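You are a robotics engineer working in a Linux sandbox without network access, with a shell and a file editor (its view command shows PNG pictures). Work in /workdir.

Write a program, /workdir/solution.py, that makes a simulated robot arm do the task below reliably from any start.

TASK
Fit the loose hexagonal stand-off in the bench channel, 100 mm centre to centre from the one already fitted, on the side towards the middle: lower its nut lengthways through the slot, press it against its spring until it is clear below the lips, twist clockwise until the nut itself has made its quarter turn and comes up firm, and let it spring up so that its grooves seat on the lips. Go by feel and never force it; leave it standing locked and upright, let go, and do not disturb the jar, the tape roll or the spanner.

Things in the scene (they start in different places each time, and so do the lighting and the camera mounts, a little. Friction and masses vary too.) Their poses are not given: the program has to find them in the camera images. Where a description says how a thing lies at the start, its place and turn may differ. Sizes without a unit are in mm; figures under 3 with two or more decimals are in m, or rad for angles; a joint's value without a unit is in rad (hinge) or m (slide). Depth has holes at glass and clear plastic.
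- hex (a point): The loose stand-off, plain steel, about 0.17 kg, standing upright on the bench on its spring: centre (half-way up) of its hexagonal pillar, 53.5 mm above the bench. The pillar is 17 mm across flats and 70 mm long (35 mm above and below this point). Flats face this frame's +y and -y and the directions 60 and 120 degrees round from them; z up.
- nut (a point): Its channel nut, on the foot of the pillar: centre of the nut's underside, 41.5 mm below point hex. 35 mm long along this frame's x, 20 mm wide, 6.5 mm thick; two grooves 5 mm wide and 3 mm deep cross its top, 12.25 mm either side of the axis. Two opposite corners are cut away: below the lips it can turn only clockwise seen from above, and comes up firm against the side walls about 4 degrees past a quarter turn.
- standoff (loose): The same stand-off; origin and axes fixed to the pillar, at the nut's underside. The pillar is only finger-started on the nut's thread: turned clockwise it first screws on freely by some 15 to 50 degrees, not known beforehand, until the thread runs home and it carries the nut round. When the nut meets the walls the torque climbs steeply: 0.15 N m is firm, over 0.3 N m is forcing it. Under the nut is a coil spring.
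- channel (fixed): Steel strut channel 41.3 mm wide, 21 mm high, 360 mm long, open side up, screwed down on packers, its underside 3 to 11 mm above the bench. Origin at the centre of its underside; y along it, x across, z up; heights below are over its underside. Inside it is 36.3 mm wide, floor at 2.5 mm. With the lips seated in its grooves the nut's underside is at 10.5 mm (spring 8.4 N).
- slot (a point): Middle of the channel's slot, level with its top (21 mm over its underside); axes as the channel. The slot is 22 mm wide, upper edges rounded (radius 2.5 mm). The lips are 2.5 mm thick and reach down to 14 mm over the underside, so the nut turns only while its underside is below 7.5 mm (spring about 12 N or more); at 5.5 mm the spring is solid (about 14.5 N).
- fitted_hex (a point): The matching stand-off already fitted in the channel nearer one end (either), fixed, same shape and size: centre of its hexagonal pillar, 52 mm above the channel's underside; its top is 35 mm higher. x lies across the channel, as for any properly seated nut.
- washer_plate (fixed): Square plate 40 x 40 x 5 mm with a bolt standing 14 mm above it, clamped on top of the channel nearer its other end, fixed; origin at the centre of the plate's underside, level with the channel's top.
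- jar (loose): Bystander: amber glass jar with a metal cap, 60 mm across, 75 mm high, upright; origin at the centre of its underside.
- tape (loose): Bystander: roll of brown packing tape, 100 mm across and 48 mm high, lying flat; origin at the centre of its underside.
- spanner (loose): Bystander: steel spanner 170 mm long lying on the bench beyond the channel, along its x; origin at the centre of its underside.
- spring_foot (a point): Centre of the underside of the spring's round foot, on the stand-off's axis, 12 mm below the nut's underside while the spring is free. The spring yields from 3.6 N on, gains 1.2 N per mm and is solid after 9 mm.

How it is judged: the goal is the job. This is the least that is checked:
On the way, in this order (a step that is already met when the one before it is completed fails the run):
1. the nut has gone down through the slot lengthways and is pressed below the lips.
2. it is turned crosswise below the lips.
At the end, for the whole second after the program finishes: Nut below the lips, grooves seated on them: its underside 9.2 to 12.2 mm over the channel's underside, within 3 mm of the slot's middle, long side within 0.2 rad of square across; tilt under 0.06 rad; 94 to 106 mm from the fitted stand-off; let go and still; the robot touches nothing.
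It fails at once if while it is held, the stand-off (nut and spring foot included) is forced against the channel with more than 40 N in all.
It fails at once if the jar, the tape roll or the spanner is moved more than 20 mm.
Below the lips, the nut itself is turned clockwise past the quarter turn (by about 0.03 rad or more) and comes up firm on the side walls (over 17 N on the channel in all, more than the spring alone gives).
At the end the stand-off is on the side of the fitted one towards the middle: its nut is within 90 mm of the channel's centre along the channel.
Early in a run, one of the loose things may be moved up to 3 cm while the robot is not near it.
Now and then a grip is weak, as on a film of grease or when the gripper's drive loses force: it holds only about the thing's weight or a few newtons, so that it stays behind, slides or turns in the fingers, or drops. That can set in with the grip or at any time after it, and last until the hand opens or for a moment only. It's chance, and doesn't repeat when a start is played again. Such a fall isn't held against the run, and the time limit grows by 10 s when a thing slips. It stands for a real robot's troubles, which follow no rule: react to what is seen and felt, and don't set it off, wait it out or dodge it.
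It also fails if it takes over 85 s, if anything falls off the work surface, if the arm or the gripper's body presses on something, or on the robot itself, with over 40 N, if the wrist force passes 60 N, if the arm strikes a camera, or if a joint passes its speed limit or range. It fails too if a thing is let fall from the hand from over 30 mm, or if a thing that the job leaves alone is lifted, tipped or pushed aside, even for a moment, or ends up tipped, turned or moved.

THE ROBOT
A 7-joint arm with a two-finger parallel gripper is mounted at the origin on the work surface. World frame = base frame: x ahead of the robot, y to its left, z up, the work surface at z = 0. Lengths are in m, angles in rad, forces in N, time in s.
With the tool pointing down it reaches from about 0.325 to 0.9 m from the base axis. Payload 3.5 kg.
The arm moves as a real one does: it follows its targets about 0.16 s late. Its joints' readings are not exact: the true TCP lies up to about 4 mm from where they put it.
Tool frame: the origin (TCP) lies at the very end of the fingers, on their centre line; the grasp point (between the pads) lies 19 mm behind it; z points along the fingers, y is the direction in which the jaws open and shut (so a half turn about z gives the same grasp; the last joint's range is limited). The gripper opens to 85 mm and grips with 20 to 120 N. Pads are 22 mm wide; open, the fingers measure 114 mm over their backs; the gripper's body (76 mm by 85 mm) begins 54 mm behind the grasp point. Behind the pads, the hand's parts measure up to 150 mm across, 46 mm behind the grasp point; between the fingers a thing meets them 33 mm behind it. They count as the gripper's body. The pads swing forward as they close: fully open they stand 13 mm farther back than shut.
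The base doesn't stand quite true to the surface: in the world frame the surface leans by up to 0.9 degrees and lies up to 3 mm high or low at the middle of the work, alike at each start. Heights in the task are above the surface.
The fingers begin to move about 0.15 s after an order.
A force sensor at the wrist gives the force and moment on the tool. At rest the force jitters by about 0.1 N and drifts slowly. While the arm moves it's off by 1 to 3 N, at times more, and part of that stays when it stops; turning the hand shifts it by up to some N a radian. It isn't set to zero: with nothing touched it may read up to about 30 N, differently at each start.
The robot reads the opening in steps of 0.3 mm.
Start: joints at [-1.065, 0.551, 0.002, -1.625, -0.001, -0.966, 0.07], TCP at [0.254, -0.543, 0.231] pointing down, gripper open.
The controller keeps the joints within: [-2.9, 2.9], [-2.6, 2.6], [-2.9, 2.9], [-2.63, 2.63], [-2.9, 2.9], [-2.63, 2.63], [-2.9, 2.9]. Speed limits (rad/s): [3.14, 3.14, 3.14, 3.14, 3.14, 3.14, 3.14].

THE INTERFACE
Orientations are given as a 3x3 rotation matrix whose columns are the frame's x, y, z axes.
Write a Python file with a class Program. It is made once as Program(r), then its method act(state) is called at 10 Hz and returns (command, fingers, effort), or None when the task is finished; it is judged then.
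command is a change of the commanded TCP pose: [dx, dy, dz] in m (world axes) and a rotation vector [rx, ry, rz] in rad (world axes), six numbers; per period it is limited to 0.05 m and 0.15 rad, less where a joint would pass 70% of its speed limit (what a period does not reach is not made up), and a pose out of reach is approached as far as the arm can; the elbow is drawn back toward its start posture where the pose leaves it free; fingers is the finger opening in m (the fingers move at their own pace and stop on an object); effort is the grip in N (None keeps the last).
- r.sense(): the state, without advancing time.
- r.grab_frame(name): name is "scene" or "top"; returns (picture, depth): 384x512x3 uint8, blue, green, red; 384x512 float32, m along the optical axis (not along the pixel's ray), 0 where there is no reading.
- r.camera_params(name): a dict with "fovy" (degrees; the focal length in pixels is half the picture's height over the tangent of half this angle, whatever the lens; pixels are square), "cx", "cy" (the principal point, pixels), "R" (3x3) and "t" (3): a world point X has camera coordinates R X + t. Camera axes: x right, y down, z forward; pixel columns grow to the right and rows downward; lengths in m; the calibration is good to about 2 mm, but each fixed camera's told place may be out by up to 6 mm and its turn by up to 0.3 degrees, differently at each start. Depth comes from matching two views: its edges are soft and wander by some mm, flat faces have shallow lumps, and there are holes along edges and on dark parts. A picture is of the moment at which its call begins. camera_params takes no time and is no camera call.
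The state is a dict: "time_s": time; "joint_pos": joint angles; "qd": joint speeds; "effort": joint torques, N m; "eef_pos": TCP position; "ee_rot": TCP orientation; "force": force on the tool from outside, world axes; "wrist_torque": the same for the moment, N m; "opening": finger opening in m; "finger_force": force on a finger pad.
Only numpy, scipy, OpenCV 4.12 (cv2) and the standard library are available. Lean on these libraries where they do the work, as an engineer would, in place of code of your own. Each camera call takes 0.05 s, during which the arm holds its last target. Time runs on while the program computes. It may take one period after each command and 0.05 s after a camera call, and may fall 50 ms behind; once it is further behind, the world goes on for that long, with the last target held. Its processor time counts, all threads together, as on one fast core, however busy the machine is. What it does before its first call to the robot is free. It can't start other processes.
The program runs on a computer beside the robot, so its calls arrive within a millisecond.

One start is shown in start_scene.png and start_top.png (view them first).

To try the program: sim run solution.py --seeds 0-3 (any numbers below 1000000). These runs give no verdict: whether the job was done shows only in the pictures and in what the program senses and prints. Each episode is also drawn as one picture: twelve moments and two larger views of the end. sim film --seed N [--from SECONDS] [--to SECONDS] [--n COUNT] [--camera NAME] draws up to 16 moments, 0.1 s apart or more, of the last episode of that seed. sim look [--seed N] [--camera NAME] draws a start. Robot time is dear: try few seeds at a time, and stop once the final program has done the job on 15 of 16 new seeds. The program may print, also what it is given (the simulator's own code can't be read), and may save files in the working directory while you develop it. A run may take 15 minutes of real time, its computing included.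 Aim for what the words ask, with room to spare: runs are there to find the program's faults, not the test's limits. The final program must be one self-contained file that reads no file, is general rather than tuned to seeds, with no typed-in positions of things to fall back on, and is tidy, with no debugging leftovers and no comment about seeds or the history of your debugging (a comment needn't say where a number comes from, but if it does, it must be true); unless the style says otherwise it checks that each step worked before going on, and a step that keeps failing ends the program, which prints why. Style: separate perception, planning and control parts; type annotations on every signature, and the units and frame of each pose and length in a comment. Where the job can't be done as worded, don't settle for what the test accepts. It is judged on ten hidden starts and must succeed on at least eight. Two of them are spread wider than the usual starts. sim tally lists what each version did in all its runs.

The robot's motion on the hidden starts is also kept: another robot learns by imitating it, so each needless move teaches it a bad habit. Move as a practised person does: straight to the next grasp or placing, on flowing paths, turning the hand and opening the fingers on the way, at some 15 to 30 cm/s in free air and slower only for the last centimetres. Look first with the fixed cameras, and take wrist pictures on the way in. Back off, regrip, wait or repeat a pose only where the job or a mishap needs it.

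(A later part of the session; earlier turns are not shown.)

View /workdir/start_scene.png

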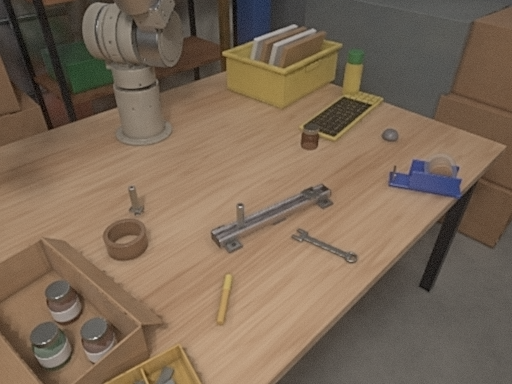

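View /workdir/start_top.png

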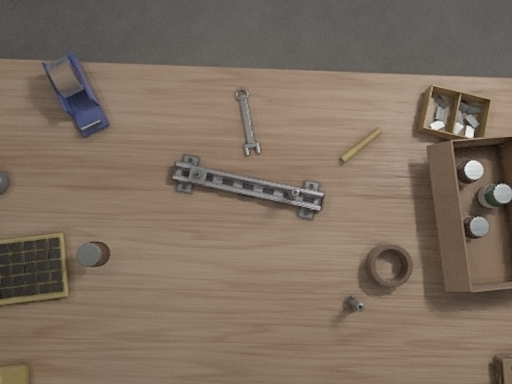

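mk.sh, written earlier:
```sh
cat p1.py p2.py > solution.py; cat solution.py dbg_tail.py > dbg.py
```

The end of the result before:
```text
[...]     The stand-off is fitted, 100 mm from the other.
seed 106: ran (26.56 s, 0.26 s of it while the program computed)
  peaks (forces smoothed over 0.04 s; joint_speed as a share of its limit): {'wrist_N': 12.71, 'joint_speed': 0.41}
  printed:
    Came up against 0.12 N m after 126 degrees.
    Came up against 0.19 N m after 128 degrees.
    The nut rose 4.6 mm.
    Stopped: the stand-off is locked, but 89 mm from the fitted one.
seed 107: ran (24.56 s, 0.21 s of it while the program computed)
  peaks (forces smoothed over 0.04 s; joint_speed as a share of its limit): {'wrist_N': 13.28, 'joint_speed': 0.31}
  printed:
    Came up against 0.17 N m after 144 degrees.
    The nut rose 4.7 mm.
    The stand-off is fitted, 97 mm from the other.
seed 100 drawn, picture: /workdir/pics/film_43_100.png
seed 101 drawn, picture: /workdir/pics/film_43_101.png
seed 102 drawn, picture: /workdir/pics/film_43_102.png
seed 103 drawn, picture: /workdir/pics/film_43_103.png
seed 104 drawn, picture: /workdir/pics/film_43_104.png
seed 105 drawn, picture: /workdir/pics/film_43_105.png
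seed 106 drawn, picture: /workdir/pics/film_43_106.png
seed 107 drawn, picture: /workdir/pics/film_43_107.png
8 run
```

```bash
cd /workdir && sh mk.sh; sim run dbg.py --seeds 106 2>&1 | tail -40; ls -t data | head -3
```

```bash
cd /workdir && cat solution.py | head -520
```

```bash
cd /workdir && cat solution.py | tail -n +521; cat dbg_tail.py; cat t.py
```

```text
seed 106: ran (28.92 s, 0.27 s of it while the program computed)
  peaks (forces smoothed over 0.04 s; joint_speed as a share of its limit): {'wrist_N': 12.47, 'joint_speed': 0.41}
  printed:
    The grip is giving way: setting the stand-off down.
    Came up against 0.14 N m after 127 degrees.
    The nut rose 4.5 mm.
    Stopped: the stand-off is locked, but 89 mm from the fitted one.
    t end 25.7
    RESULT spacing/across [100.8   0.4] q 0.90 pillar-tcp(pad,jaw),jawdir: pressed [ 0.1 -1.3] [ 0.46 -0.89] seated [-0.7  0.4] [-0.99  0.1 ]
    log 0413 q7 -0.35..1.76 ff 78 hangs [-2, 1, -4, 4, 3] pressed [(6.4, 13.5)]
seed 106 drawn, picture: /workdir/pics/film_44_106.png
1 run
r0413.pkl
r7172.pkl
r6706.pkl
```

```text
"""Fit a spring-nut stand-off into a strut channel, 100 mm from the one already fitted.

Units are m, rad, N, N m and s throughout; a yaw is anticlockwise seen from above.
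Frames:
  world   the robot's base frame, as its joint readings give it;
  map     the world as the top camera's calibration gives it (some mm off the world);
  scene   the world as the scene camera's calibration gives it (likewise);
  tool    origin at the TCP, z along the fingers, y across the jaws.
A "height" is measured up from the bench, whatever the frame.
"""
from __future__ import annotations

import itertools
from dataclasses import dataclass
from typing import Any, Generator, Optional, Sequence

import cv2
import numpy as np
from scipy import ndimage, optimize
from scipy.spatial.transform import Rotation

cv2.setNumThreads(1)

Array = np.ndarray
Frame = tuple[Array, Array]  # colour picture, depth (m)
Action = tuple[Array, float, float]  # pose change (world), finger opening (m), grip (N)
Steps = Generator[Action, None, Any]

# The stand-off (m, N).
PILLAR_FLATS = 0.017
NUT_LENGTH, NUT_WIDTH = 0.035, 0.020
NUT_CUT = (0.004, 0.005)  # cut corners, along and across the nut, as they look from above
SPRING_LENGTH = 0.012
NUT_TOP = 0.0185  # above the free spring's foot
PILLAR_TOP = 0.0885  # above the free spring's foot
SPRING_PRELOAD, SPRING_RATE = 3.6, 1200.0  # N, N/m
WEIGHT = 1.7  # N

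# The channel (m; levels are over its underside).
CHANNEL_TOP, CHANNEL_FLOOR, FITTED_TOP = 0.021, 0.0025, 0.087
PACKERS = (0.003, 0.011)  # range of its underside's height
SPACING, SPACING_TOLERANCE = 0.100, 0.006

# The robot (m, rad, s).
PERIOD = 0.1
START_TCP = (0.254, -0.543, 0.231)  # commanded, world; the arm sags below it until it first moves
REACH = (0.25, 0.92)  # distances from the base axis at which things are looked for
WRIST_RANGE = 2.75  # of the last joint, with a margin
WRIST_CYLINDERS = ((0.132, 0.165, 0.036), (0.210, 0.270, 0.0305))  # from, to behind the TCP; radius
WRIST_DEPTH_BIAS = 0.002  # the scene camera's depth shows the wrist this much too near
SENSOR_TO_TCP = 0.20  # from the point about which the wrist's moment is given


class Failure(Exception):
    """A step cannot be done; the message says why."""


def heading(yaw: float | Array) -> Array:
    """Horizontal unit vector(s) at the given yaw."""
    return np.stack([np.cos(yaw), np.sin(yaw)], axis=-1)


def axes(yaw: float) -> Array:
    """Rows: the horizontal unit vectors along the yaw and to its left."""
    return heading(np.array([yaw, yaw + np.pi / 2]))


def grid(first: Array, second: Array) -> Array:
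    """All pairs of the two coordinates, shape (len(first), len(second), 2)."""
    return np.stack(np.meshgrid(first, second, indexing="ij"), axis=-1)


def wrap(angle: float, period: float = 2 * np.pi) -> float:
    """The angle's equivalent nearest to zero."""
    return (angle + period / 2) % period - period / 2


# --------------------------------------------------------------------------- perception


class Camera:
    """A fixed pinhole camera. Points are in its own idea of the world (map or scene), m."""

    def __init__(self, params: dict, frame: Frame) -> None:
        rows, columns = frame[1].shape
        self.rotation, self.translation = np.asarray(params["R"]), np.asarray(params["t"])
        self.origin = -self.rotation.T @ self.translation
        self.focal = rows / 2 / np.tan(np.radians(params["fovy"]) / 2)  # pixels
        self.centre = np.array([params["cx"], params["cy"]])  # pixels
        self.rays = self.ray(grid(np.arange(rows), np.arange(columns))[..., ::-1]).astype(np.float32)
        self.bench = self._fit_bench(frame[1])  # z = bench . (x, y, 1)

    def ray(self, pixel: Array) -> Array:
        """Direction through a pixel, scaled to unit depth."""
        return (pixel - self.centre) / self.focal @ self.rotation[:2] + self.rotation[2]

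    def _fit_bench(self, depth: Array) -> Array:
        """The plane through the low points in front of the robot."""
        points = (self.origin + self.rays[::4, ::4] * depth[::4, ::4, None]).reshape(-1, 3)
        x, y, z = points.T
        points = points[(abs(z) < 0.025) & (abs(y) < x) & (x > REACH[0]) & (np.hypot(x, y) < REACH[1])]
        design = np.c_[points[:, :2], np.ones(len(points))]
        inliers = np.ones(len(points), bool)
        for _ in range(6):
            plane = np.linalg.lstsq(design[inliers], points[inliers, 2], rcond=None)[0]
            error = points[:, 2] - design @ plane
            inliers = abs(error) < 2.5 * error[inliers].std()
        return plane

    def bench_z(self, xy: Array) -> Array:
        """The bench's z at xy."""
        return xy @ self.bench[:2] + self.bench[2]

    def project(self, points: Array) -> Array:
        """Pixels (column, row) of points."""
        local = points @ self.rotation.T + self.translation
        return local[..., :2] / local[..., 2:] * self.focal + self.centre

    def pixel(self, xy: Array, height: float) -> Array:
        """Pixel of the point at this height over the bench position xy."""
        return self.project(np.concatenate([xy, (self.bench_z(xy) + height)[..., None]], axis=-1))

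    def sample(self, layer: Array, xy: Array, height: float) -> Array:
        """An image layer, rectified onto a grid of positions at one height."""
        return cv2.remap(layer.astype(np.float32), self.pixel(xy, height).astype(np.float32), None, cv2.INTER_CUBIC)


class View:
    """The mean of some frames of one camera, with a point and a height for each pixel."""

    def __init__(self, camera: Camera, frames: Sequence[Frame]) -> None:
        self.camera = camera
        self.image = sum(picture.astype(np.float32) for picture, _ in frames) / len(frames)
        self.grey = cv2.cvtColor(self.image, cv2.COLOR_BGR2GRAY)
        readings = sum((depth > 0).astype(np.float32) for _, depth in frames)
        depth = sum(depth for _, depth in frames) / np.maximum(readings, 1)
        self.points = camera.origin.astype(np.float32) + camera.rays * depth[..., None]  # m, map or scene
        normal = np.append(-camera.bench[:2], 1).astype(np.float32)
        self.height = np.where(readings > 0, self.points @ normal - np.float32(camera.bench[2]), 0)

    def raised(self, above: float) -> Array:
        """Rows of x, y, height of all that stands higher than `above`."""
        mask = self.height > above
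        return np.c_[self.points[mask][:, :2], self.height[mask]]


@dataclass
class Channel:
    fitted: Array  # axis of the fitted stand-off, xy, map
    yaw: float  # along the channel, from the fitted stand-off towards the middle
    underside: float  # height

    @property
    def site(self) -> Array:
        """Where the loose stand-off belongs, xy, map."""
        return self.fitted + SPACING * heading(self.yaw)


@dataclass
class Standoff:
    xy: Array  # its axis, map
    yaw: float  # of the nut's length, to within a half turn
    base: float = 0.0  # height of what it stands on


def find_pillars(top: View) -> list[Array]:
    """Positions (xy, map) of the slim, tall things with a bore in their top, the clearest first."""
    tall = top.height > 0.055
    labels, _ = ndimage.label(cv2.morphologyEx(tall.astype(np.uint8), cv2.MORPH_CLOSE, np.ones((3, 3))))
    pillars = []
    for label, box in enumerate(ndimage.find_objects(labels), 1):
        blob = (labels[box] == label) & tall[box]
        if not 10 < blob.sum() < 250:
            continue
        heights, xy = top.height[box][blob], top.points[box][blob][:, :2]
        peak = np.percentile(heights, 90)
        centre = xy[heights > peak - 0.012].mean(axis=0)
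        if 0.07 < peak < 0.11 and np.ptp(xy, axis=0).max() < 0.042 and REACH[0] < np.hypot(*centre) < REACH[1]:
            pillars.append((locate_bore(top, centre, peak)[1], centre))
    return [centre for match, centre in sorted(pillars, key=lambda pillar: -pillar[0]) if match > 0.62]


def locate_bore(top: View, near: Array, height: float) -> tuple[Array, float]:
    """Centre (xy, map) of the dark bore in a pillar's top, and how well it matches (0 to 1)."""
    step, half = 0.0004, 19
    positions = near + grid(*[np.arange(-42, 43) * step] * 2)
    patch = np.log(top.camera.sample(top.grey, positions, height).clip(0) + 20)
    radius = np.linalg.norm(grid(*[np.arange(-half, half + 1) * step] * 2), axis=-1).astype(np.float32)
    template, face = np.clip((radius - 0.002) / 0.004, 0, 1), (radius < 0.0075).astype(np.float32)
    score = np.nan_to_num(cv2.matchTemplate(patch, template, cv2.TM_CCOEFF_NORMED, mask=face), posinf=0)
    row, column = np.unravel_index(score.argmax(), score.shape)
    return positions[row + half, column + half], float(score[row, column])


def find_channel(top: View) -> Channel:
    """The channel is the long raised strip that runs on both sides of one of the pillars."""
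    camera, rail_height = top.camera, np.mean(PACKERS) + CHANNEL_TOP
    raised = ((top.height > 0.012) & (top.height < 0.05)).astype(np.float32)
    rails = grid(np.r_[-0.05:-0.02:0.005, 0.025:0.23:0.005], np.array([-0.016, 0.016, -0.045, 0.045]))
    yaws = np.radians(np.arange(0, 360, 2))
    turned = np.array([rails @ axes(yaw) for yaw in yaws])
    best = (0.0, np.zeros(2), 0.0)
    for pillar in find_pillars(top):
        hits = camera.sample(raised, pillar + turned.reshape(len(yaws), -1, 2), rail_height)
        score = hits.reshape(len(yaws), -1, 4).mean(axis=1) @ [0.5, 0.5, -0.5, -0.5]
        if score.max() > best[0]:
            best = (score.max(), pillar, yaws[score.argmax()])
    score, pillar, yaw = best
    if score < 0.5:
        raise Failure("no channel with a fitted stand-off is in view")

    # Averaged along the true direction, the picture of the rails is at its sharpest.
    strip = grid(np.arange(-0.05, 0.26, 0.003), np.arange(-0.03, 0.0301, 0.001))

    def profile(layer: Array, along: float) -> Array:
        return camera.sample(layer, pillar + strip @ axes(along), rail_height)

    brightness = np.log(top.grey + 20)
    for span in (0.09, 0.012):
        yaws = yaw + np.linspace(-span, span, 17)
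        yaw = yaws[np.argmax([np.sum(np.diff(profile(brightness, y).mean(axis=0)) ** 2) for y in yaws])]
    section = np.median(profile(top.height, yaw), axis=0)
    rail_top = np.mean([side.max() for side in np.array_split(section, 2)])
    underside = float(np.clip(rail_top + 0.003 - CHANNEL_TOP, *PACKERS))  # soft depth lowers thin rails
    return Channel(locate_bore(top, pillar, underside + FITTED_TOP)[0], float(yaw), underside)


def fit_nut_yaw(top: View, bore: Array) -> float:
    """Yaw of the nut under the pillar at `bore` (xy, map).

    Steel is grey and the bench is not, in shadow or in light, so the stand-off's outline is
    drawn for a trial pose and compared with the picture's red-minus-blue, which is blurred.
    """
    half, fine, blur = 14, 6, 2.0  # pixels, subsamples per pixel, pixels
    camera, size = top.camera, (2 * half, 2 * half)
    corner = np.round(camera.pixel(bore, PILLAR_TOP / 2)) - half
    patch = cv2.getRectSubPix(top.image, size, tuple(corner + half - 0.5))
    grey = cv2.cvtColor(patch, cv2.COLOR_BGR2GRAY)
    near = np.zeros(size, np.float32)
    for height, radius in ((NUT_TOP, 12), (PILLAR_TOP, 8)):  # pixels; other things close by are left out
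        cv2.circle(near, tuple(np.round(camera.pixel(bore, height) - corner).astype(int)), radius, 1.0, -1)
    weight = near / cv2.GaussianBlur(grey + 1, (0, 0), blur)
    observed = ((patch[..., 2] - patch[..., 0]) * weight).ravel()
    a, b = NUT_LENGTH / 2, NUT_WIDTH / 2
    nut = np.array([[a, b], [NUT_CUT[0] - a, b], [-a, b - NUT_CUT[1]]])
    nut = np.vstack([nut, -nut])
    hexagon = heading(np.arange(6) * np.pi / 3) * PILLAR_FLATS / np.sqrt(3)

    def misfit(pose: Array) -> float:
        """`pose` is the yaw and the nut's xy offset from the bore in cm."""
        turn, foot = axes(pose[0]), bore + pose[1:] * 0.01
        face = camera.pixel(bore + hexagon @ turn, PILLAR_TOP)
        sides = np.vstack([camera.pixel(foot + hexagon @ turn, NUT_TOP), face])
        canvas = np.zeros((2 * half * fine, 2 * half * fine, 3), np.uint8)
        for outline, colour in zip((camera.pixel(foot + nut @ turn, NUT_TOP), sides, face), 255 * np.eye(3)):
            vertices = np.round(((outline - corner + 0.5) * fine - 0.5) * 16).astype(np.int32)
            cv2.fillConvexPoly(canvas, cv2.convexHull(vertices), tuple(colour), cv2.LINE_8, 4)
        parts = cv2.resize(canvas, size, interpolation=cv2.INTER_AREA).astype(np.float32) / 255
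        bench = 1 - parts.sum(axis=2)
        layers = cv2.GaussianBlur(np.dstack([parts * grey[..., None], bench * grey, bench]), (0, 0), blur)
        design = (layers * weight[..., None]).reshape(-1, 5)
        return float(np.sum((design @ np.linalg.lstsq(design, observed, rcond=None)[0] - observed) ** 2))

    start = min((np.array([yaw, 0, 0]) for yaw in np.radians(np.arange(0, 180, 12))), key=misfit)
    simplex = start + np.vstack([np.zeros(3), 0.1 * np.eye(3)])
    return float(optimize.minimize(misfit, start, method="Nelder-Mead",
                                   options={"initial_simplex": simplex, "maxfev": 60}).x[0])


def find_standoff(top: View, channel: Channel) -> Optional[Standoff]:
    """The loose stand-off, if it stands upright in plain view."""
    for pillar in find_pillars(top):
        if np.linalg.norm(pillar - channel.fitted) < 0.015:
            continue
        around = top.camera.sample(top.height, pillar + grid(*[np.linspace(-0.03, 0.03, 13)] * 2), NUT_TOP)
        if around.max() > 0.15:
            continue
        along, across = (pillar - channel.fitted) @ axes(channel.yaw).T
        if abs(across) < 0.008 and 0 < along < 2 * SPACING:  # it stands in the slot
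            base = channel.underside + CHANNEL_FLOOR
            return Standoff(locate_bore(top, pillar, base + PILLAR_TOP)[0], channel.yaw, base)
        if np.median(around) < 0.03:
            bore = locate_bore(top, pillar, PILLAR_TOP)[0]
            return Standoff(bore, fit_nut_yaw(top, bore))
    return None


def find_outline(scene: View, origin: Array, axis: Array, cylinders: Sequence[tuple[float, float, float]],
                 search: float) -> Optional[tuple[float, Array]]:
    """How far sideways (m, at most `search`) coaxial cylinders appear from where they are expected.

    Each cylinder is (from, to, radius), along the unit `axis` from `origin` (scene). Also returns
    the sideways unit vector, which for an axis pointing up is to the right in the picture.
    """
    camera, step = scene.camera, 0.0004
    side = np.cross(origin - camera.origin, axis)
    side /= np.linalg.norm(side)
    reach = round(search / step)
    edges = np.zeros(2 * reach + 1)
    for start, end, radius in cylinders:
        rim = round(radius / step)
        strip = grid(np.arange(start, end, 0.003), np.arange(-rim - reach, rim + reach + 1) * step)
        pixels = camera.project(origin + strip @ np.array([axis, side])).astype(np.float32)
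        if not 0 < pixels[..., 0].min() < pixels[..., 0].max() < scene.image.shape[1]:
            return None
        colours = np.log(cv2.remap(scene.image, pixels, None, cv2.INTER_CUBIC).clip(0) + 30).mean(axis=0)
        slope = np.linalg.norm(ndimage.gaussian_filter1d(colours, 4, axis=0, order=1), axis=1)
        edges += np.sqrt(slope[:len(edges)] * slope[-len(edges):])
    return ((edges.argmax() - reach) * step, side) if 0 < edges.argmax() < 2 * reach else None


def find_pillar_outline(scene: View, xy: Array, height: float) -> Optional[tuple[float, Array]]:
    """As find_outline, for the upper part of a pillar expected at xy (scene) with its top at `height`."""
    tip = np.append(xy, scene.camera.bench_z(xy) + height)
    return find_outline(scene, tip, np.array([0.0, 0.0, 1.0]), [(-0.04, -0.01, 0.009)], 0.006)


def register(top: View, scene: View, centre: Array, pillars: Sequence[tuple[Array, float]]) -> Array:
    """The 2x3 rigid motion that takes map xy to scene xy, from the bench's grain around `centre` (map).

    The match is loose along the grain; there the `pillars` (xy in the map, height of the top) settle it.
    """
    step, half, search = 0.0025, 110, 10
    positions = centre + grid(*[np.arange(-half, half + 1) * step] * 2)[..., ::-1]
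    textures = []
    for view in (top, scene):
        covered = cv2.dilate((abs(cv2.blur(view.height, (3, 3))) > 0.007).astype(np.uint8), np.ones((5, 5)))
        bare = (view.camera.sample(covered, positions, 0.0) < 0.2).astype(np.float32)
        brightness = np.log(view.camera.sample(view.grey, positions, 0.0).clip(0) + 10) * bare
        sharp, soft = (cv2.GaussianBlur(brightness, (0, 0), sigma) / (cv2.GaussianBlur(bare, (0, 0), sigma) + 1e-4)
                       for sigma in (1, 4))
        textures.append(np.clip(sharp - soft, -0.05, 0.05) * bare)
    score = cv2.matchTemplate(textures[1], textures[0][search:-search, search:-search], cv2.TM_CCOEFF_NORMED)
    warp = np.c_[np.eye(2), np.array(cv2.minMaxLoc(score)[3]) - search].astype(np.float32)
    try:
        rounds = (cv2.TERM_CRITERIA_COUNT, 12, 0)
        warp = cv2.findTransformECC(*textures, warp, cv2.MOTION_EUCLIDEAN, rounds, None, 1)[1]
    except cv2.error as error:
        raise Failure("the two cameras' pictures of the bench do not match") from error
    turn, first = warp[:, :2], positions[0, 0]
    shift = first - turn @ first + warp[:, 2] * step

    looseness = np.linalg.inv(np.cov([gradient.ravel() for gradient in np.gradient(textures[0])[::-1]]))
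    corrections = [np.zeros(2)]  # the grain's own answer outvotes a pillar that is mistaken
    for xy, height in pillars:
        found = find_pillar_outline(scene, turn @ xy + shift, height)
        if found is not None:
            sideways, side = found[0], found[1][:2]
            corrections.append(looseness @ side * sideways / (side @ looseness @ side))
    return np.c_[turn, shift + np.median(corrections, axis=0)]


def measure_hand(scene: View, tcp: Array, rotation: Array) -> Optional[Array]:
    """Scene minus world position (xy) of the hand, whose reported pose is given in the world.

    The wrist's round parts give it: sideways by their outline, in range by their depth.
    """
    axis = -rotation[:, 2]
    found = find_outline(scene, tcp, axis, WRIST_CYLINDERS, 0.022)
    if found is None:
        return None
    sideways, side = found
    front = np.cross(side, axis)  # level, towards the camera
    behind, across, forward = ((scene.points[scene.height > 0.1] - tcp) @ np.array([axis, side, front]).T).T
    across = across - sideways
    ranges = []
    for start, end, radius in WRIST_CYLINDERS:
        on = (behind > start) & (behind < end) & (abs(across) < 0.6 * radius) & (abs(forward - radius) < 0.03)
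        if on.sum() > 40:
            ranges.append(np.median(forward[on] - np.sqrt(radius ** 2 - across[on] ** 2)))
    if not ranges:
        return None
    return (sideways * side + (np.mean(ranges) - WRIST_DEPTH_BIAS) * front)[:2]


def track(before: View, now: View, xy: Array, base: float) -> Optional[Array]:
    """Where the stand-off that stood at xy, on height `base`, in `before` stands `now` (both scene)."""
    camera, fine, search = now.camera, 5, 16  # subsamples per pixel, pixels
    foot, top = camera.pixel(xy, base + SPRING_LENGTH / 2), camera.pixel(xy, base + PILLAR_TOP)
    middle, half = np.round((foot + top) / 2), np.ceil(abs(top - foot) / 2).astype(int) + 6
    template, window = (np.log(cv2.getRectSubPix(view.image, tuple(2 * reach + 1), tuple(middle)) + 20)
                        for view, reach in ((before, half), (now, half + search)))
    ends = np.round(np.array([foot, top]) - middle + half).astype(int)
    outline = cv2.line(np.zeros(template.shape[:2], np.float32), tuple(ends[0]), tuple(ends[1]), 1.0, 9)
    score = cv2.matchTemplate(window, template, cv2.TM_CCOEFF_NORMED, mask=outline)
    _, quality, _, place = cv2.minMaxLoc(cv2.resize(score, None, fx=fine, fy=fine, interpolation=cv2.INTER_LANCZOS4))
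    if not quality > 0.65:
        return None
    shift = (np.array(place) + 0.5) / fine - 0.5 - search
    height = base + PILLAR_TOP / 2
    per_mm = camera.pixel(xy + 0.001 * np.eye(2), height) - camera.pixel(xy, height)
    return xy + 0.001 * np.linalg.solve(per_mm.T, shift)


def pillar_stands(scene: View, xy: Array, base: float) -> bool:
    """Whether depth shows an upright pillar on height `base` at xy (scene)."""
    points = scene.raised(base + 0.04)
    heights = points[np.linalg.norm(points[:, :2] - xy, axis=1) < 0.016, 2] - base
    return min(np.sum(heights < 0.06), np.sum((heights > 0.06) & (heights < 0.08))) >= 6


def match_spacing(scene: View, fitted: Array, yaw: float, height: float) -> float:
    """Distance along `yaw` from the pillar at `fitted` (xy, scene) to its twin, by matching their tops at `height`."""
    offsets = grid(*[np.arange(-12, 13) * 0.0007] * 2)
    face = np.linalg.norm(offsets, axis=-1) < 0.0085
    distances = SPACING + np.arange(-0.012, 0.0121, 0.0005)
    tops = [scene.camera.sample(scene.image, fitted + distance * heading(yaw) + offsets, height)[face]
            for distance in (0.0, *distances)]
    looks = [np.log(top.clip(0) + 20).ravel() for top in tops]
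    return float(distances[np.corrcoef(looks)[0, 1:].argmax()])


def lowest_height(scene: View, xy: Array, above: float) -> Optional[float]:
    """Height of the lowest part, over height `above`, of what hangs at xy (scene)."""
    points = scene.raised(above)
    heights = points[(np.linalg.norm(points[:, :2] - xy, axis=1) < 0.018) & (points[:, 2] < 0.25), 2]
    return float(np.sort(heights)[15]) - 0.008 if len(heights) > 25 else None  # the very lowest points are noisy


class Eyes:
    """What the two cameras know of the bench, and how their frames relate to the robot's."""

    def __init__(self, robot: Any, frames: dict[str, list[Frame]]) -> None:
        self.robot = robot
        self.cameras = {name: Camera(robot.camera_params(name), taken[0]) for name, taken in frames.items()}
        top, scene = (View(self.cameras[name], frames[name]) for name in ("top", "scene"))
        self.channel = find_channel(top)
        self.bench = (top.camera.bench + scene.camera.bench) / 2  # z = bench . (x, y, 1), world
        self.hand_offsets: list[Array] = []  # scene minus world, xy
        self.obstacles = np.empty((0, 3))  # x, y (map), height of all that was ever seen on the bench
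        if not self._note_standoff(top, scene):
            raise Failure("no loose stand-off stands in view")
        pillars = [(self.standoff.xy, PILLAR_TOP), (self.channel.fitted, self.channel.underside + FITTED_TOP)]
        self.map_to_scene = register(top, scene, (self.standoff.xy + self.channel.site) / 2, pillars)

    def _look(self, name: str) -> View:
        return View(self.cameras[name], [self.robot.grab_frame(name)])

    def _note_standoff(self, top: View, scene: View) -> bool:
        """Note the stand-off's pose and the things around it; False if it isn't seen standing."""
        standoff = find_standoff(top, self.channel)
        if standoff is None:
            return False
        self.standoff = standoff
        self.reference = (scene, standoff.xy)  # how it looks to the scene camera when at this xy (map)
        arm = cv2.dilate((top.height > 0.2).astype(np.uint8), np.ones((13, 13))) > 0
        apart = np.linalg.norm(top.points[..., :2] - standoff.xy, axis=-1) > 0.032
        seen = np.dstack([top.points[..., :2], top.height])[(top.height > 0.018) & apart & ~arm]
        self.obstacles = np.vstack([self.obstacles, seen])
        return True

    def look_from_above(self) -> bool:
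        """Find the stand-off anew; False if it isn't seen standing."""
        return self._note_standoff(self._look("top"), self._look("scene"))

    def watch_hand(self) -> tuple[View, Array]:
        """Take a scene picture, learn the hand's offset from it, and return it with the TCP (world)."""
        state = self.robot.sense()
        scene = self._look("scene")
        offset = measure_hand(scene, state["eef_pos"], state["ee_rot"])
        if offset is not None:
            self.hand_offsets.append(offset)
        return scene, state["eef_pos"]

    def follow_standoff(self) -> None:
        """Watch the hand, and follow the standing stand-off in case it has been shifted."""
        scene, _ = self.watch_hand()
        before, xy = self.reference
        seen = track(before, scene, self.in_scene(xy), self.standoff.base)
        if seen is None or not pillar_stands(scene, seen, self.standoff.base):
            return
        if np.linalg.norm(seen - self.in_scene(self.standoff.xy)) > 0.0025:
            self.standoff.xy = xy + seen - self.in_scene(xy)

    def measure_hang(self, above: float) -> Optional[float]:
        """How far below the TCP the held stand-off ends, as far as it is over height `above`."""
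        scene, tcp = self.watch_hand()
        foot = lowest_height(scene, tcp[:2] + self.hand_offset(tcp[:2]), above)
        return None if foot is None else tcp[2] - self.bench_z(tcp[:2]) - foot

    def measure_spacing(self) -> Optional[float]:
        """Distance from the fitted stand-off to the one at the site; None if none stands there."""
        scene, channel = self._look("scene"), self.channel
        if not pillar_stands(scene, self.in_scene(channel.site), channel.underside):
            return None
        return match_spacing(scene, self.in_scene(channel.fitted), channel.yaw, channel.underside + FITTED_TOP)

    def bench_z(self, xy: Array) -> float:
        """The bench's z (world) at xy (world or map)."""
        return float(self.bench @ np.append(xy, 1))

    def in_scene(self, xy: Array) -> Array:
        """The scene position of xy (map)."""
        return self.map_to_scene @ np.append(xy, 1)

    def hand_offset(self, xy: Array) -> Array:
        """Scene minus world near xy; until the hand is seen, the world is taken to be between the cameras."""
        if not self.hand_offsets:
            return (self.in_scene(xy) - xy) / 2
        return np.median(self.hand_offsets[-5:], axis=0)

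    def in_world(self, xy: Array, height: float, yaw: float) -> Array:
        """The pose x, y, z, yaw (world) at a height over xy (map)."""
        return np.array([*(self.in_scene(xy) - self.hand_offset(xy)), self.bench_z(xy) + height, yaw])


# ----------------------------------------------------------------------------- planning

GRIP_HEIGHT = PILLAR_TOP - 0.034  # m: of the TCP over the spring's foot
FINGERS_OPEN = 0.050  # m
GRIP_FORCE = 80.0  # N
FULL_TWIST = np.radians(155)  # most free thread, the nut's own turn, and a margin
ENTRY_LEAD = np.radians(-1)  # the lips then turn the nut anticlockwise, which the thread allows
OFF_AXIS = 0.004  # m: a contact is told from the axis if it is felt farther off than this
NEAREST = 0.327  # m: the nearest to the base axis that the TCP can come
TOP_SPEED, TOP_TURN_RATE = 0.30, 1.4  # m/s, rad/s
# The hand's underside as steps: half-width along the jaws, and level over the TCP (m).
HAND_PROFILE = ((0.045, 0.0), (0.068, 0.025), (0.082, 0.050))
```

```text
@dataclass
class Grasp:
    yaw: float  # of the tool's x axis when taking the stand-off, world, unwrapped
    entry_yaw: float  # the same when its nut lies along the slot


class SlotSearch:
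    """Chooses how to move off the lips from where the nut has landed on them."""

    def __init__(self) -> None:
        self.stride, self.side = 0.0018, 0.0  # m; sign of the lip last met
        self.sense = -1.0  # the way of turning that last promised relief
        self.sweep = itertools.cycle(np.radians([4, 4, -12, -4, 20, 4]))

    def next_move(self, along: float, across: float) -> tuple[float, float]:
        """Shift across the channel (m) and turn (rad) for a contact at (along, across) from the axis (m)."""
        if abs(across) < OFF_AXIS:  # it lies askew on both lips
            return 0.0, self.sense * next(self.sweep)
        if across * self.side < 0:
            self.stride = 0.001
        self.side = np.sign(across)
        if abs(along) < 2 * OFF_AXIS:
            return -self.side * self.stride, 0.0
        self.sense = -np.sign(along * across)
        return -self.side * self.stride, self.sense * np.radians(2.5)


def vertical(dz: float) -> Array:
    """A stroke (dx, dy, dz, dyaw; world) straight up."""
    return np.array([0.0, 0.0, dz, 0.0])


def turning(dyaw: float) -> Array:
    """A stroke (dx, dy, dz, dyaw; world) that only turns the hand."""
    return np.array([0.0, 0.0, 0.0, dyaw])


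def azimuth(position: Array) -> float:
    """Direction of a position (world) from the base axis."""
    return float(np.arctan2(position[1], position[0]))


def travel_time(move: Array) -> float:
    """Duration of a stroke (dx, dy, dz, dyaw) that peaks at the top speed."""
    return max(0.6, 1.5 * np.linalg.norm(move[:3]) / TOP_SPEED, 1.5 * abs(move[3]) / TOP_TURN_RATE)


def within_reach(pose: Array) -> Array:
    """The position x, y, z (world) of a pose, moved out of the zone too near the base."""
    return np.append(pose[:2] * max(1.0, NEAREST / np.hypot(*pose[:2])), pose[2])


def fouling(obstacles: Array, xy: Array, yaw: float) -> float:
    """How far (m) obstacles (x, y, height; map) reach into the open hand that grasps at xy (map)."""
    along, across = abs((obstacles[:, :2] - xy) @ axes(yaw).T).T
    return max(np.max(obstacles[(along < 0.028) & (across < width), 2] + 0.005 - GRIP_HEIGHT - level, initial=0)
               for width, level in HAND_PROFILE)


def passing_height(obstacles: Array, start: Array, end: Array, loaded: bool) -> float:
    """TCP height at which the hand, at any yaw, passes obstacles (x, y, height) between two xy; all map."""
    line = end - start
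    share = np.clip((obstacles[:, :2] - start) @ line / max(line @ line, 1e-9), 0, 1)
    distance = np.linalg.norm(obstacles[:, :2] - start - share[:, None] * line, axis=1)
    profile = HAND_PROFILE + (((0.04, -GRIP_HEIGHT),) if loaded else ())
    return max(np.max(obstacles[distance < width, 2] - level, initial=0) for width, level in profile) + 0.014


def bare_bench(obstacles: Array, xy: Array) -> bool:
    """Whether the stand-off can be stood, and the fingers opened, at xy among obstacles (x, y, height); all map."""
    return passing_height(obstacles, xy, xy, True) <= GRIP_HEIGHT


def plan_grasp(standoff: Standoff, channel: Channel, obstacles: Array, pose: Array, wrist: float) -> Grasp:
    """Choose the pair of flats that needs least turning and leaves the wrist room for the twist.

    `pose` is the hand's present x, y, z, yaw (world) and `wrist` the last joint's present angle.
    """
    def wrist_at(xy: Array, yaw: float) -> float:
        return wrist + azimuth(xy) - azimuth(pose) - (yaw - pose[3])

    options = []
    half_turns = np.pi * np.arange(-3, 4)
    for flats in np.radians([0, 60, -60]):
        for yaw in standoff.yaw + flats + half_turns:
            if abs(wrist_at(standoff.xy, yaw)) > WRIST_RANGE:
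                continue
            penalty = 0.4 * abs(flats) + 1000 * fouling(obstacles, standoff.xy, yaw)
            for entry_yaw in channel.yaw + flats + ENTRY_LEAD + half_turns:
                if -WRIST_RANGE < wrist_at(channel.site, entry_yaw) < WRIST_RANGE - FULL_TWIST:
                    cost = penalty + 0.6 * abs(yaw - pose[3]) + abs(entry_yaw - yaw)
                    options.append((cost, Grasp(yaw, entry_yaw)))
    return min(options, key=lambda option: option[0])[1]


# ------------------------------------------------------------------------------ control

ATTEMPTS = 4
FOOT_ON_LIP = 0.025  # m: a contact with the nut's underside above this level is the spring's foot on a lip
PRESSED = 13.4  # N: the spring's force with the nut about 1 mm clear of the lips
FIRM_ONSET = 0.09  # N m over the drag: stopped here, the twist runs on to 0.15 or somewhat more
FIRM = 0.13  # N m: the least that counts as firm, given the sensor's noise


class Arm:
    """Keeps the commanded pose (x, y, z, yaw; world) and moves it by overlapping smooth strokes."""

    def __init__(self, state: dict) -> None:
        self.state = state
        self.pose = np.append(START_TCP, np.arctan2(state["ee_rot"][1, 0], state["ee_rot"][0, 0]))
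        self.rotation = Rotation.from_euler("xz", [np.pi, self.pose[3]]).as_matrix()
        self.lean = np.eye(3)  # turns the vertical into the bench's normal
        self.strokes: list[list[Array]] = []  # each holds its remaining steps
        self.opening, self.grip = state["opening"], GRIP_FORCE
        self.force_zero = np.zeros(3)  # N, world
        self.moment_zero = np.zeros(3)  # N m, world

    @property
    def actual(self) -> Array:
        """The measured x, y, z, yaw (world), with the yaw unwrapped like the commanded one."""
        x_axis = self.state["ee_rot"][:, 0]
        return np.append(self.state["eef_pos"], self.pose[3] + wrap(np.arctan2(x_axis[1], x_axis[0]) - self.pose[3]))

    @property
    def goal(self) -> Array:
        """The commanded pose once all strokes are through."""
        return self.pose + sum(sum(stroke) for stroke in self.strokes)

    @property
    def time_left(self) -> float:
        """Seconds until all strokes are through."""
        return PERIOD * max(map(len, self.strokes), default=0)

    @property
    def force(self) -> Array:
        """Force on the tool since the last tare (N, world)."""
        return self.state["force"] - self.force_zero

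    @property
    def moment(self) -> Array:
        """Moment on the tool since the last tare (N m, world)."""
        return self.state["wrist_torque"] - self.moment_zero

    def tare(self, share: float = 1.0) -> None:
        """Move the sensor's zero by this share of the way to the present reading."""
        self.force_zero = self.force_zero + share * self.force
        self.moment_zero = self.moment_zero + share * self.moment

    def add(self, move: Array, duration: float, delay: float = 0.0) -> None:
        """Add a stroke (dx, dy, dz, dyaw; world) that starts and ends at rest."""
        phase = np.linspace(0, 1, int(np.ceil(duration / PERIOD - 1e-6)) + 1)
        shares = np.r_[np.zeros(max(round(delay / PERIOD), 0)), np.diff(phase ** 2 * (3 - 2 * phase))]
        self.strokes.append(list(shares[:, None] * move))

    def step(self, xy: Array | Sequence[float] = (0.0, 0.0), z: float = 0.0, yaw: float = 0.0) -> Action:
        """One period's action: the strokes' next steps plus the given change (world)."""
        move = np.array([*xy, z, yaw]) + sum(stroke.pop(0) for stroke in self.strokes)
        self.strokes = [stroke for stroke in self.strokes if stroke]
        move[3] = np.clip(move[3], -0.148, 0.148)
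        before, self.pose = within_reach(self.pose), self.pose + move
        rotation = self.lean @ Rotation.from_euler("xz", [np.pi, self.pose[3]]).as_matrix()
        turn = Rotation.from_matrix(rotation @ self.rotation.T).as_rotvec()
        self.rotation = rotation
        return np.r_[within_reach(self.pose) - before, turn], self.opening, self.grip

    def steer(self, goal: Array, duration: float) -> None:
        """Bend the strokes under way so that they end at this pose (world)."""
        if abs(goal - self.goal).max() > 1e-4:
            self.add(goal - self.goal, duration)

    def halt(self) -> Action:
        """Drop all strokes, and press down no further than the hand has come."""
        self.strokes = []
        return self.step(z=max(self.actual[2] - self.pose[2], 0.0))

    def idle(self) -> Action:
        """An action that changes nothing."""
        return np.zeros(6), self.opening, self.grip

    def finish(self, extra: float = 0.0) -> Steps:
        """Run the strokes out, and stay for `extra` seconds more."""
        for _ in range(round((self.time_left + extra) / PERIOD)):
            yield self.step()


def torque_course(history: list[tuple[float, float]], turn: float) -> Array:
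    """Value (N m) and slope (N m/rad) at `turn` of the moment about z that is read with the nut turning freely.

    The sensor's zero swings like a sine as the hand turns, by more than the walls' torque;
    `history` holds the (turn, moment) pairs so far, of which the last few may be wall contact.
    """
    turns, moments = np.array(history).T
    free = turns < turn - 0.18
    weights = np.sqrt(np.clip(abs(np.gradient(turns)), 0.005, 0.03))[free]
    back = turns[free] - turn
    design = np.c_[np.ones(len(back)), np.sin(back), np.cos(back) - 1]
    return np.linalg.lstsq(design * weights[:, None], moments[free] * weights, rcond=None)[0][:2]


class Lost(Exception):
    """The stand-off is no longer in the hand."""


class Slipped(Exception):
    """The stand-off is in the channel, but must be gripped and pressed afresh."""


class Job:
    """The sequence of the work; each step is a generator of actions."""

    def __init__(self, robot: Any, arm: Arm) -> None:
        self.robot, self.arm = robot, arm
        self.eyes: Eyes
        self.entry_yaw = 0.0  # of the hand when the nut lies along the slot, world
        self.hang = GRIP_HEIGHT  # m: of the spring's foot below the TCP
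        self.twist_history: list[tuple[float, float]] = []  # turn from the entry yaw, raw moment about z

    def run(self) -> Steps:
        yield from self.survey()
        for _ in range(ATTEMPTS):
            try:
                yield from self.approach()
                yield from self.close()
                yield from self.carry()
                yield from self.fit()
                yield from self.leave()
                return
            except Lost as loss:
                if self.twist_history:
                    raise Failure(f"{loss}, with the nut part turned") from loss
                print(f"Starting over: {loss}.")
                yield from self.find_again()
        raise Failure("the stand-off keeps escaping from the hand")

    def survey(self) -> Steps:
        """Look at the bench with both cameras, and stand the hand square to it."""
        reason = ""
        for _ in range(ATTEMPTS):
            yield self.arm.idle()
            frames = {name: [self.robot.grab_frame(name) for _ in range(2)] for name in ("top", "scene")}
            try:
                self.eyes = Eyes(self.robot, frames)
            except Failure as failure:
                reason = str(failure)
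                continue
            self.arm.lean = Rotation.from_rotvec([self.eyes.bench[1], -self.eyes.bench[0], 0]).as_matrix()
            return
        raise Failure(reason)

    # Fetching.

    def approach(self) -> Steps:
        """Swing over the stand-off and down around it, correcting the aim from the pictures on the way."""
        arm, eyes = self.arm, self.eyes
        grasp = plan_grasp(eyes.standoff, eyes.channel, eyes.obstacles, arm.pose, arm.state["joint_pos"][-1])
        self.entry_yaw, flats = grasp.entry_yaw, grasp.yaw - eyes.standoff.yaw

        def target() -> Array:
            """The grasp pose (world) by the latest pictures."""
            yaw = grasp.yaw + wrap(eyes.standoff.yaw + flats - grasp.yaw, np.pi)
            return eyes.in_world(eyes.standoff.xy, eyes.standoff.base + GRIP_HEIGHT, yaw)

        def set_off() -> None:
            """Replace the strokes by a swing to over the target that flows into the descent."""
            last_stretch = eyes.standoff.xy + 0.4 * (arm.pose[:2] - eyes.standoff.xy)
            height = max(passing_height(eyes.obstacles, last_stretch, eyes.standoff.xy, False),
                         eyes.standoff.base + PILLAR_TOP + 0.035)
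            drop = vertical(eyes.standoff.base + GRIP_HEIGHT - height)
            move = target() - drop - arm.pose
            arm.strokes = []
            arm.add(move, travel_time(move))
            arm.add(drop, 0.9, travel_time(move) - 0.3)

        set_off()
        arm.opening = FINGERS_OPEN
        top_view_due = True
        while arm.strokes:
            distance = np.linalg.norm(arm.actual[:2] - arm.goal[:2])
            if top_view_due and 0.17 < distance < 0.24:  # nearer, the arm hides it
                top_view_due = False
                eyes.look_from_above()
            elif 0.45 < arm.time_left < 1.05:
                eyes.follow_standoff()
            if arm.time_left < 0.75 and np.linalg.norm((target() - arm.goal)[:2]) > 0.008:
                set_off()
            arm.steer(target(), max(0.3, arm.time_left - 0.5))
            yield arm.step()
        self.hang = GRIP_HEIGHT

    def close(self) -> Steps:
        """Close the fingers until they hold the pillar."""
        arm = self.arm
        for _ in range(3):
            arm.opening = 0.0
            for _ in range(10):
                yield arm.step()
                if self.grip_firm() or arm.state["opening"] < 0.005:
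                    break
            self.check_held()
            if self.grip_firm():
                return
            print("The grip is weak: closing again.")
            yield from self.open()
        raise Failure("the fingers do not grip firmly")

    def open(self) -> Steps:
        """Open the fingers until they are clear of the pillar."""
        self.arm.opening = FINGERS_OPEN
        for _ in range(10):
            yield self.arm.step()
            if self.arm.state["opening"] > 0.03:
                return
        raise Failure("the fingers do not open")

    def grip_firm(self) -> bool:
        """Whether the pads press about as hard as ordered."""
        return self.arm.state["finger_force"] > 0.87 * GRIP_FORCE

    def check_held(self) -> None:
        if not PILLAR_FLATS - 0.004 < self.arm.state["opening"] < PILLAR_FLATS + 0.005:
            raise Lost("the pillar is not between the pads")

    def regrip(self, base: float) -> Steps:
        """Let go of the stand-off, which stands on height `base`, and take hold of it anew."""
        arm = self.arm
        yield arm.halt()
        yield from self.open()
        self.hang = GRIP_HEIGHT
        arm.add(vertical(self.eyes.bench_z(arm.pose[:2]) + base + self.hang - arm.pose[2]), 0.4)
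        if self.twist_history and self.entry_yaw - arm.pose[3] > FULL_TWIST - 0.05:
< truncated lines 331-375 >
...s) < 4 or np.median(hangs) > self.hang + 0.01:
            yield from self.remeasure_hang()
        return True

    def remeasure_hang(self) -> Steps:
        """Rise clear of the channel, see how far the stand-off now hangs down, and come back over the slot."""
        arm, eyes, channel = self.arm, self.eyes, self.eyes.channel
        rim = channel.underside + CHANNEL_TOP
        rise = vertical(max(eyes.bench_z(channel.site) + rim + PILLAR_TOP + 0.012 - arm.pose[2], 0.02))
        arm.add(rise, travel_time(rise))
        yield from arm.finish()
        move = eyes.in_world(channel.site, 0.0, self.entry_yaw) - arm.pose
        move[2] = 0
        arm.add(move, travel_time(move))
        hangs = []
        while arm.strokes:
            self.check_held()
            if arm.time_left < 0.45:
                hangs.append(eyes.measure_hang(rim + 0.005) or self.hang)
            yield arm.step()
        self.hang = float(np.median(hangs))
        print(f"The stand-off now hangs {self.hang * 1000:.0f} mm below the fingertips.")
        arm.steer(eyes.in_world(channel.site, self.hang + rim + 0.005, self.entry_yaw), 0.8)
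        yield from arm.finish()

    def set_down(self) -> Steps:
        """Go straight down until the spring's foot is on the bench."""
        arm = self.arm
        arm.strokes = []
        arm.tare()
        lowest = self.eyes.bench_z(arm.pose[:2]) + self.hang - 0.0015
        yield arm.step(z=min(arm.actual[2] - arm.pose[2], 0.0))
        while arm.pose[2] > lowest + 1e-6 and arm.force[2] < 7:
            self.check_held()
            yield arm.step(z=max(lowest - arm.pose[2], -0.0035))
        for _ in range(2):
            if arm.force[2] < 7:
                yield arm.step()

    def find_again(self) -> Steps:
        """Let go, move the arm out of the top camera's way, and find the stand-off anew."""
        arm, eyes = self.arm, self.eyes
        arm.opening = FINGERS_OPEN
        yield arm.halt()
        rise = vertical(max(eyes.bench_z(arm.pose[:2]) + PILLAR_TOP + 0.06 - arm.pose[2], 0.0))
        aside = np.append(START_TCP, arm.pose[3]) - rise - arm.pose
        aside[:2] *= min(1.0, 0.4 / np.linalg.norm(aside[:2]))
        aside[3] = azimuth(arm.pose + aside) - azimuth(arm.pose)
        arm.add(rise, travel_time(rise), 0.2)
        arm.add(aside, travel_time(aside), travel_time(rise))
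        yield from arm.finish(0.1)
        if not eyes.look_from_above():
            raise Failure("the stand-off is no longer standing")

    # Fitting.

    def fit(self) -> Steps:
        """Press, twist and seat; after a slip the stand-off is gripped anew where it stands in the channel."""
        for attempt in range(ATTEMPTS):
            try:
                if attempt:
                    yield from self.regrip(self.eyes.channel.underside + CHANNEL_FLOOR)
                    yield from self.press(entering=False)
                else:
                    yield from self.enter()
                yield from self.twist(np.radians(85 if attempt else 100))
                yield from self.seat()
                return
            except Slipped as slip:
                print(f"Gripping afresh: {slip}.")
        raise Failure("the nut does not lock in the channel")

    def level(self) -> float:
        """Estimated level of the nut's underside over the channel's underside."""
        channel = self.eyes.channel
        return self.arm.actual[2] - self.hang + SPRING_LENGTH - self.eyes.bench_z(channel.site) - channel.underside

    def give_way(self, deadband: float) -> Array:
        """A step (xy, world) across the channel that yields to a push of more than `deadband` N."""
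        across = axes(self.eyes.channel.yaw)[1]
        push = self.arm.force[:2] @ across
        return across * np.clip((push - np.clip(push, -deadband, deadband)) * 8e-5, -4e-4, 4e-4)

    def enter(self) -> Steps:
        """Lower the nut through the slot and press it below the lips, moving off any lip that it meets."""
        arm, frame, search = self.arm, axes(self.eyes.channel.yaw), SlotSearch()
        for _ in range(10):
            if (yield from self.press(entering=True)):
                return
            on_foot = self.level() > FOOT_ON_LIP
            loads = [(arm.force, arm.moment)]
            yield arm.halt()
            loads.append((arm.force, arm.moment))
            arm.add(vertical(0.008 if on_foot else 0.002), 0.3)
            yield arm.step()
            loads.append((arm.force, arm.moment))
            force, moment = np.mean(loads, axis=0)
            lever = SENSOR_TO_TCP + self.hang - SPRING_LENGTH
            along, across = frame @ (np.array([-moment[1], moment[0]]) - lever * force[:2]) / force[2]
            print(f"Met a lip {along * 1000:+.0f} mm along and {across * 1000:+.0f} mm across from the axis.")
            if on_foot and abs(across) < OFF_AXIS:  # the floor, then: the stand-off hangs lower than thought
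                yield from self.remeasure_hang()
                continue
            shift, turn = search.next_move(0.0 if on_foot else along, across)
            self.entry_yaw += turn
            arm.add(np.array([*shift * frame[1], 0.0, turn]), max(0.3, 2 * abs(turn)))
            yield from arm.finish(0.2)
        raise Failure("the nut does not pass through the slot")

    def press(self, entering: bool) -> Steps:
        """Go down until the spring is nearly solid (True) or, when entering, a lip is met (False)."""
        arm = self.arm
        if entering:
            arm.tare()
        touch = arm.actual[2]  # z of the TCP at which the spring starts to yield, or above that
        while True:
            self.check_held()
            z, level = arm.actual[2], self.level()
            load = arm.force[2] + (0.0 if entering else WEIGHT)
            if entering and level > 0.022 and np.linalg.norm(arm.force) < 1.5:
                arm.tare(0.4)
            touch = min(touch, z + max(load - SPRING_PRELOAD, 0) / SPRING_RATE)
            travel = touch - z
            stiff = load > SPRING_PRELOAD + SPRING_RATE * travel + 3
            if entering and ((stiff and travel < 0.006) or (level > FOOT_ON_LIP and load > 8.5)):
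                return False
            if load > 16:  # the spring is solid
                arm.add(vertical(0.0006), PERIOD)
                yield from arm.finish(0.2)
                return True
            if load > PRESSED + (0.0 if travel > 0.008 else 0.7):  # with less travel, part of it may be friction
                return True
            expected = SPRING_PRELOAD + SPRING_RATE * (CHANNEL_FLOOR + SPRING_LENGTH - level)
            if load < expected - (8.0 if load > 1.5 else 16.0) or (expected > 5 and not self.grip_firm()):
                raise Slipped("the spring's force does not build up")
            speed = float(np.clip((PRESSED + 1 - load) * 0.0016, 0.0015, 0.007 if entering else 0.004))
            yield arm.step(self.give_way(0.6), -PERIOD * (0.015 if level > 0.028 else speed))

    def twist(self, free_turn: float) -> Steps:
        """Turn clockwise, briskly for `free_turn` and then by feel, until the nut comes up firm; then ease off."""
        arm, history = self.arm, self.twist_history
        rate, firm, pressing, previous = 0.0, FIRM_ONSET, arm.force[2], arm.state["wrist_torque"][2]
        while self.entry_yaw - arm.pose[3] < FULL_TWIST:
            self.check_held()
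            turn, moment = self.entry_yaw - arm.actual[3], arm.state["wrist_torque"][2]
            lead = arm.actual[3] - arm.pose[3]  # of the command over the hand
            feeling = turn > free_turn - 0.1
            slipping = arm.force[2] < pressing - 3 or not self.grip_firm()
            if slipping or (moment - previous > 0.09 and not feeling) or np.linalg.norm(arm.force) > 25:
                yield arm.step(yaw=lead + 0.03)
                raise Slipped("the grip has given way" if slipping else "the nut catches")
            history.append((turn, moment))
            previous, pressing = moment, pressing + 0.1 * (arm.force[2] - pressing)
            unloaded, drift = torque_course(history, turn) if feeling else (moment, 0.0)
            if moment - unloaded > firm:
                torque = yield from self.ease_off(drift)
                print(f"Came up against {torque:.2f} N m after {np.degrees(turn):.0f} degrees.")
                if torque > FIRM:
                    return
                rate, firm, previous = 0.0, firm + 0.03, arm.state["wrist_torque"][2]
                continue
            ahead = free_turn - (self.entry_yaw - arm.pose[3])
            rate = min(rate + 0.2, 0.7, 0.13 + 2 * max(ahead, 0))
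            advance = rate * PERIOD if moment - unloaded < firm / 2 else min(0.016 - lead, 0.006)
            yield arm.step(self.give_way(1.5), yaw=-advance)
        raise Slipped("the wrist has no turn left")

    def ease_off(self, drift: float) -> Steps:
        """Stop, and turn back until the nut is unloaded; returns the torque (N m) that this took off.

        `drift` is the slope of the sensor's zero, N m per rad of clockwise turn.
        """
        arm, torques = self.arm, []
        arm.add(turning(0.07), 0.3, PERIOD)
        for _ in range(6):
            yield arm.step(self.give_way(1.5))
            torques.append(arm.state["wrist_torque"][2] + drift * arm.actual[3])
        return max(torques) - np.mean(torques[-2:])

    def seat(self) -> Steps:
        """Let the spring lift the nut until the lips take its force; only the grooves let it rise 3 to 5 mm."""
        arm = self.arm
        start, unloaded = arm.actual[2], arm.force[2] - 8.5
        while arm.force[2] > min(unloaded, 4.0) and arm.actual[2] - start < 0.008:
            self.check_held()
            yield arm.step(self.give_way(1.5), 0.00035)
        rise = arm.actual[2] - start
        print(f"The nut rose {rise * 1000:.1f} mm.")
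        if not 0.003 < rise < 0.0068:
            raise Slipped("the grooves have not seated")

    def leave(self) -> Steps:
        """Let go, rise clear, and check by sight that the stand-off stands in its place."""
        arm = self.arm
        yield from self.open()
        arm.add(vertical(0.075), 0.7)
        yield from arm.finish(0.2)
        spacing = self.eyes.measure_spacing()
        if spacing is None:
            raise Failure("the stand-off is not seen upright in its place")
        if abs(spacing - SPACING) > SPACING_TOLERANCE:
            raise Failure(f"the stand-off is locked, but {spacing * 1000:.0f} mm from the fitted one")
        print(f"The stand-off is fitted, {spacing * 1000:.0f} mm from the other.")


class Program:
    """Hands the job's actions to the robot, one each period."""

    def __init__(self, r: Any) -> None:
        self.arm = Arm(r.sense())
        self.job = Job(r, self.arm)
        self.steps = self.job.run()

    def act(self, state: dict) -> Optional[Action]:
        self.arm.state = state
        try:
            return next(self.steps, None)
        except Failure as failure:
            print(f"Stopped: {failure}.")
            return None


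import pickle, traceback, os
_P = Program
class _R:
    def __init__(s, r): s.r=r; s.frames=[]; s.tag=lambda:''
    def sense(s): return s.r.sense()
    def camera_params(s,n): return s.r.camera_params(n)
    def grab_frame(s,n):
        st=s.r.sense(); f=s.r.grab_frame(n); s.frames.append((s.tag(),n,st,f)); return f
class Program(_P):
    def __init__(s, r):
        s.rr=_R(r); s.log=[]; _P.__init__(s,s.rr); s.rr.tag=s.tag
    def tag(s):
        g=s.steps; n=[]
        while g is not None and hasattr(g,'gi_code'): n.append(g.gi_code.co_name); g=g.gi_yieldfrom
        n=[x for x in n if x not in('finish','run')]
        if n and not s.steps.gi_running: s._t=n[-1]
        return getattr(s,'_t','')
    def after(s):
        arm=s.arm; e=s.job.eyes; ch=e.channel
        if not any(l['tag']=='seat' for l in s.log): return
        m=np.append(START_TCP,arm.pose[3])-arm.pose; m[:2]*=.4/np.linalg.norm(m[:2]); m[3]=-.6
        arm.add(m,1.5); yield from arm.finish(.2)
        top=View(e.cameras['top'],[s.rr.grab_frame('top') for _ in range(2)])
        P,q=locate_bore(top,ch.site,ch.underside+FITTED_TOP); A=axes(ch.yaw)
        last=lambda t:[l for l in s.log if l['tag']==t][-1]
        W=e.in_world(P,0,0)[:2]
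        def err(l):
            R=l['ee_rot']; return ((W-l['eef_pos'][:2])@R[:2,:2]*1e3).round(1), R[:2,1].round(2)
        T=[l['wrist_torque'][2] for l in s.log if l['tag'] in('ease_off',)]
        print('RESULT spacing/across %s q %.2f'%((((P-ch.fitted)@A.T)*1e3).round(1),q),'pillar-tcp(pad,jaw),jawdir: pressed',*err(last('press')),'seated',*err(last('seat')))
    def act(s, st):
        cp=s.arm.pose.copy(); cR=s.arm.rotation.copy()
        if not hasattr(s,'tail'):
            try: a=_P.act(s,st)
            except Exception: print(traceback.format_exc()); a=None
            s.log.append(dict(st,cp=cp,cR=cR,tag=s.tag(),f0=s.arm.force_zero.copy(),t0=s.arm.moment_zero.copy()))
            if a is not None: return a
            s.rr.grab_frame('scene'); s.tail=s.after(); print('t end %.1f'%st['time_s'])
        s.arm.state=st
        try: a=next(s.tail,None)
        except Exception: print(traceback.format_exc()); a=None
        if a is None:
            name='%04d'%(abs(int(s.log[0]['force'].sum()*1e4))%10000)
            print('log',name,'q7 %.2f..%.2f'%(min(l['joint_pos'][6] for l in s.log),max(l['joint_pos'][6] for l in s.log)),'ff',min([round(l['finger_force']) for l in s.log if l['tag'] in('swing','press','twist','seat')]+[99]),'hangs',getattr(s.job,'_h',''),'pressed',getattr(s.job,'_p',''))
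            pickle.dump((s.log,s.rr.frames,{c:s.rr.camera_params(c) for c in('top','scene')}),open(f'/workdir/data/r{name}.pkl','wb'))
        return a
_mh=Eyes.measure_hang; _H=[]
def mh(self,above):
    h=_mh(self,above); _H.append(h and round(float(h-GRIP_HEIGHT)*1e3)); return h
Eyes.measure_hang=mh; Job._h=_H
_pr=Job.press
def press(self,entering):
    r=yield from _pr(self,entering); self._p=getattr(self,'_p',[])+[(round(float(self.level())*1e3,1),round(float(self.arm.force[2]),1))]; return r
Job.press=press
from common import *
import solution,glob,sys
from solution import *
np.set_printoptions(precision=1,suppress=True,linewidth=200)
for n in sys.argv[1:]:
    log,fr,P=pickle.load(open(f'data/r{n}.pkl','rb'))
    Tf=[x[3] for x in fr if x[1]=='top'];S=[x for x in fr if x[1]=='scene']
    class Rb:
        camera_params=lambda s,c:P[c]
        grab_frame=lambda s,c:S[-2][3]
    e=Eyes(Rb(),{'top':Tf[:2],'scene':[S[0][3],S[1][3]]});ch=e.channel
    Pm=locate_bore(View(e.cameras['top'],Tf[-2:]),ch.site,ch.underside+FITTED_TOP)[0]
    print(n,'true %.1f'%(np.linalg.norm(Pm-ch.fitted)*1e3),'scene %.1f'%(e.measure_spacing()*1e3),'bare',bare_bench(e.obstacles,e.standoff.xy),len(e.obstacles))
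for i in range(8):
    D=load(i);tc=Camera(D['top_p'],D['top'][0]);top=View(tc,D['top'][:2]);print('%.1f'%np.degrees(find_standoff(top,find_channel(top)).yaw),end=' ')
```

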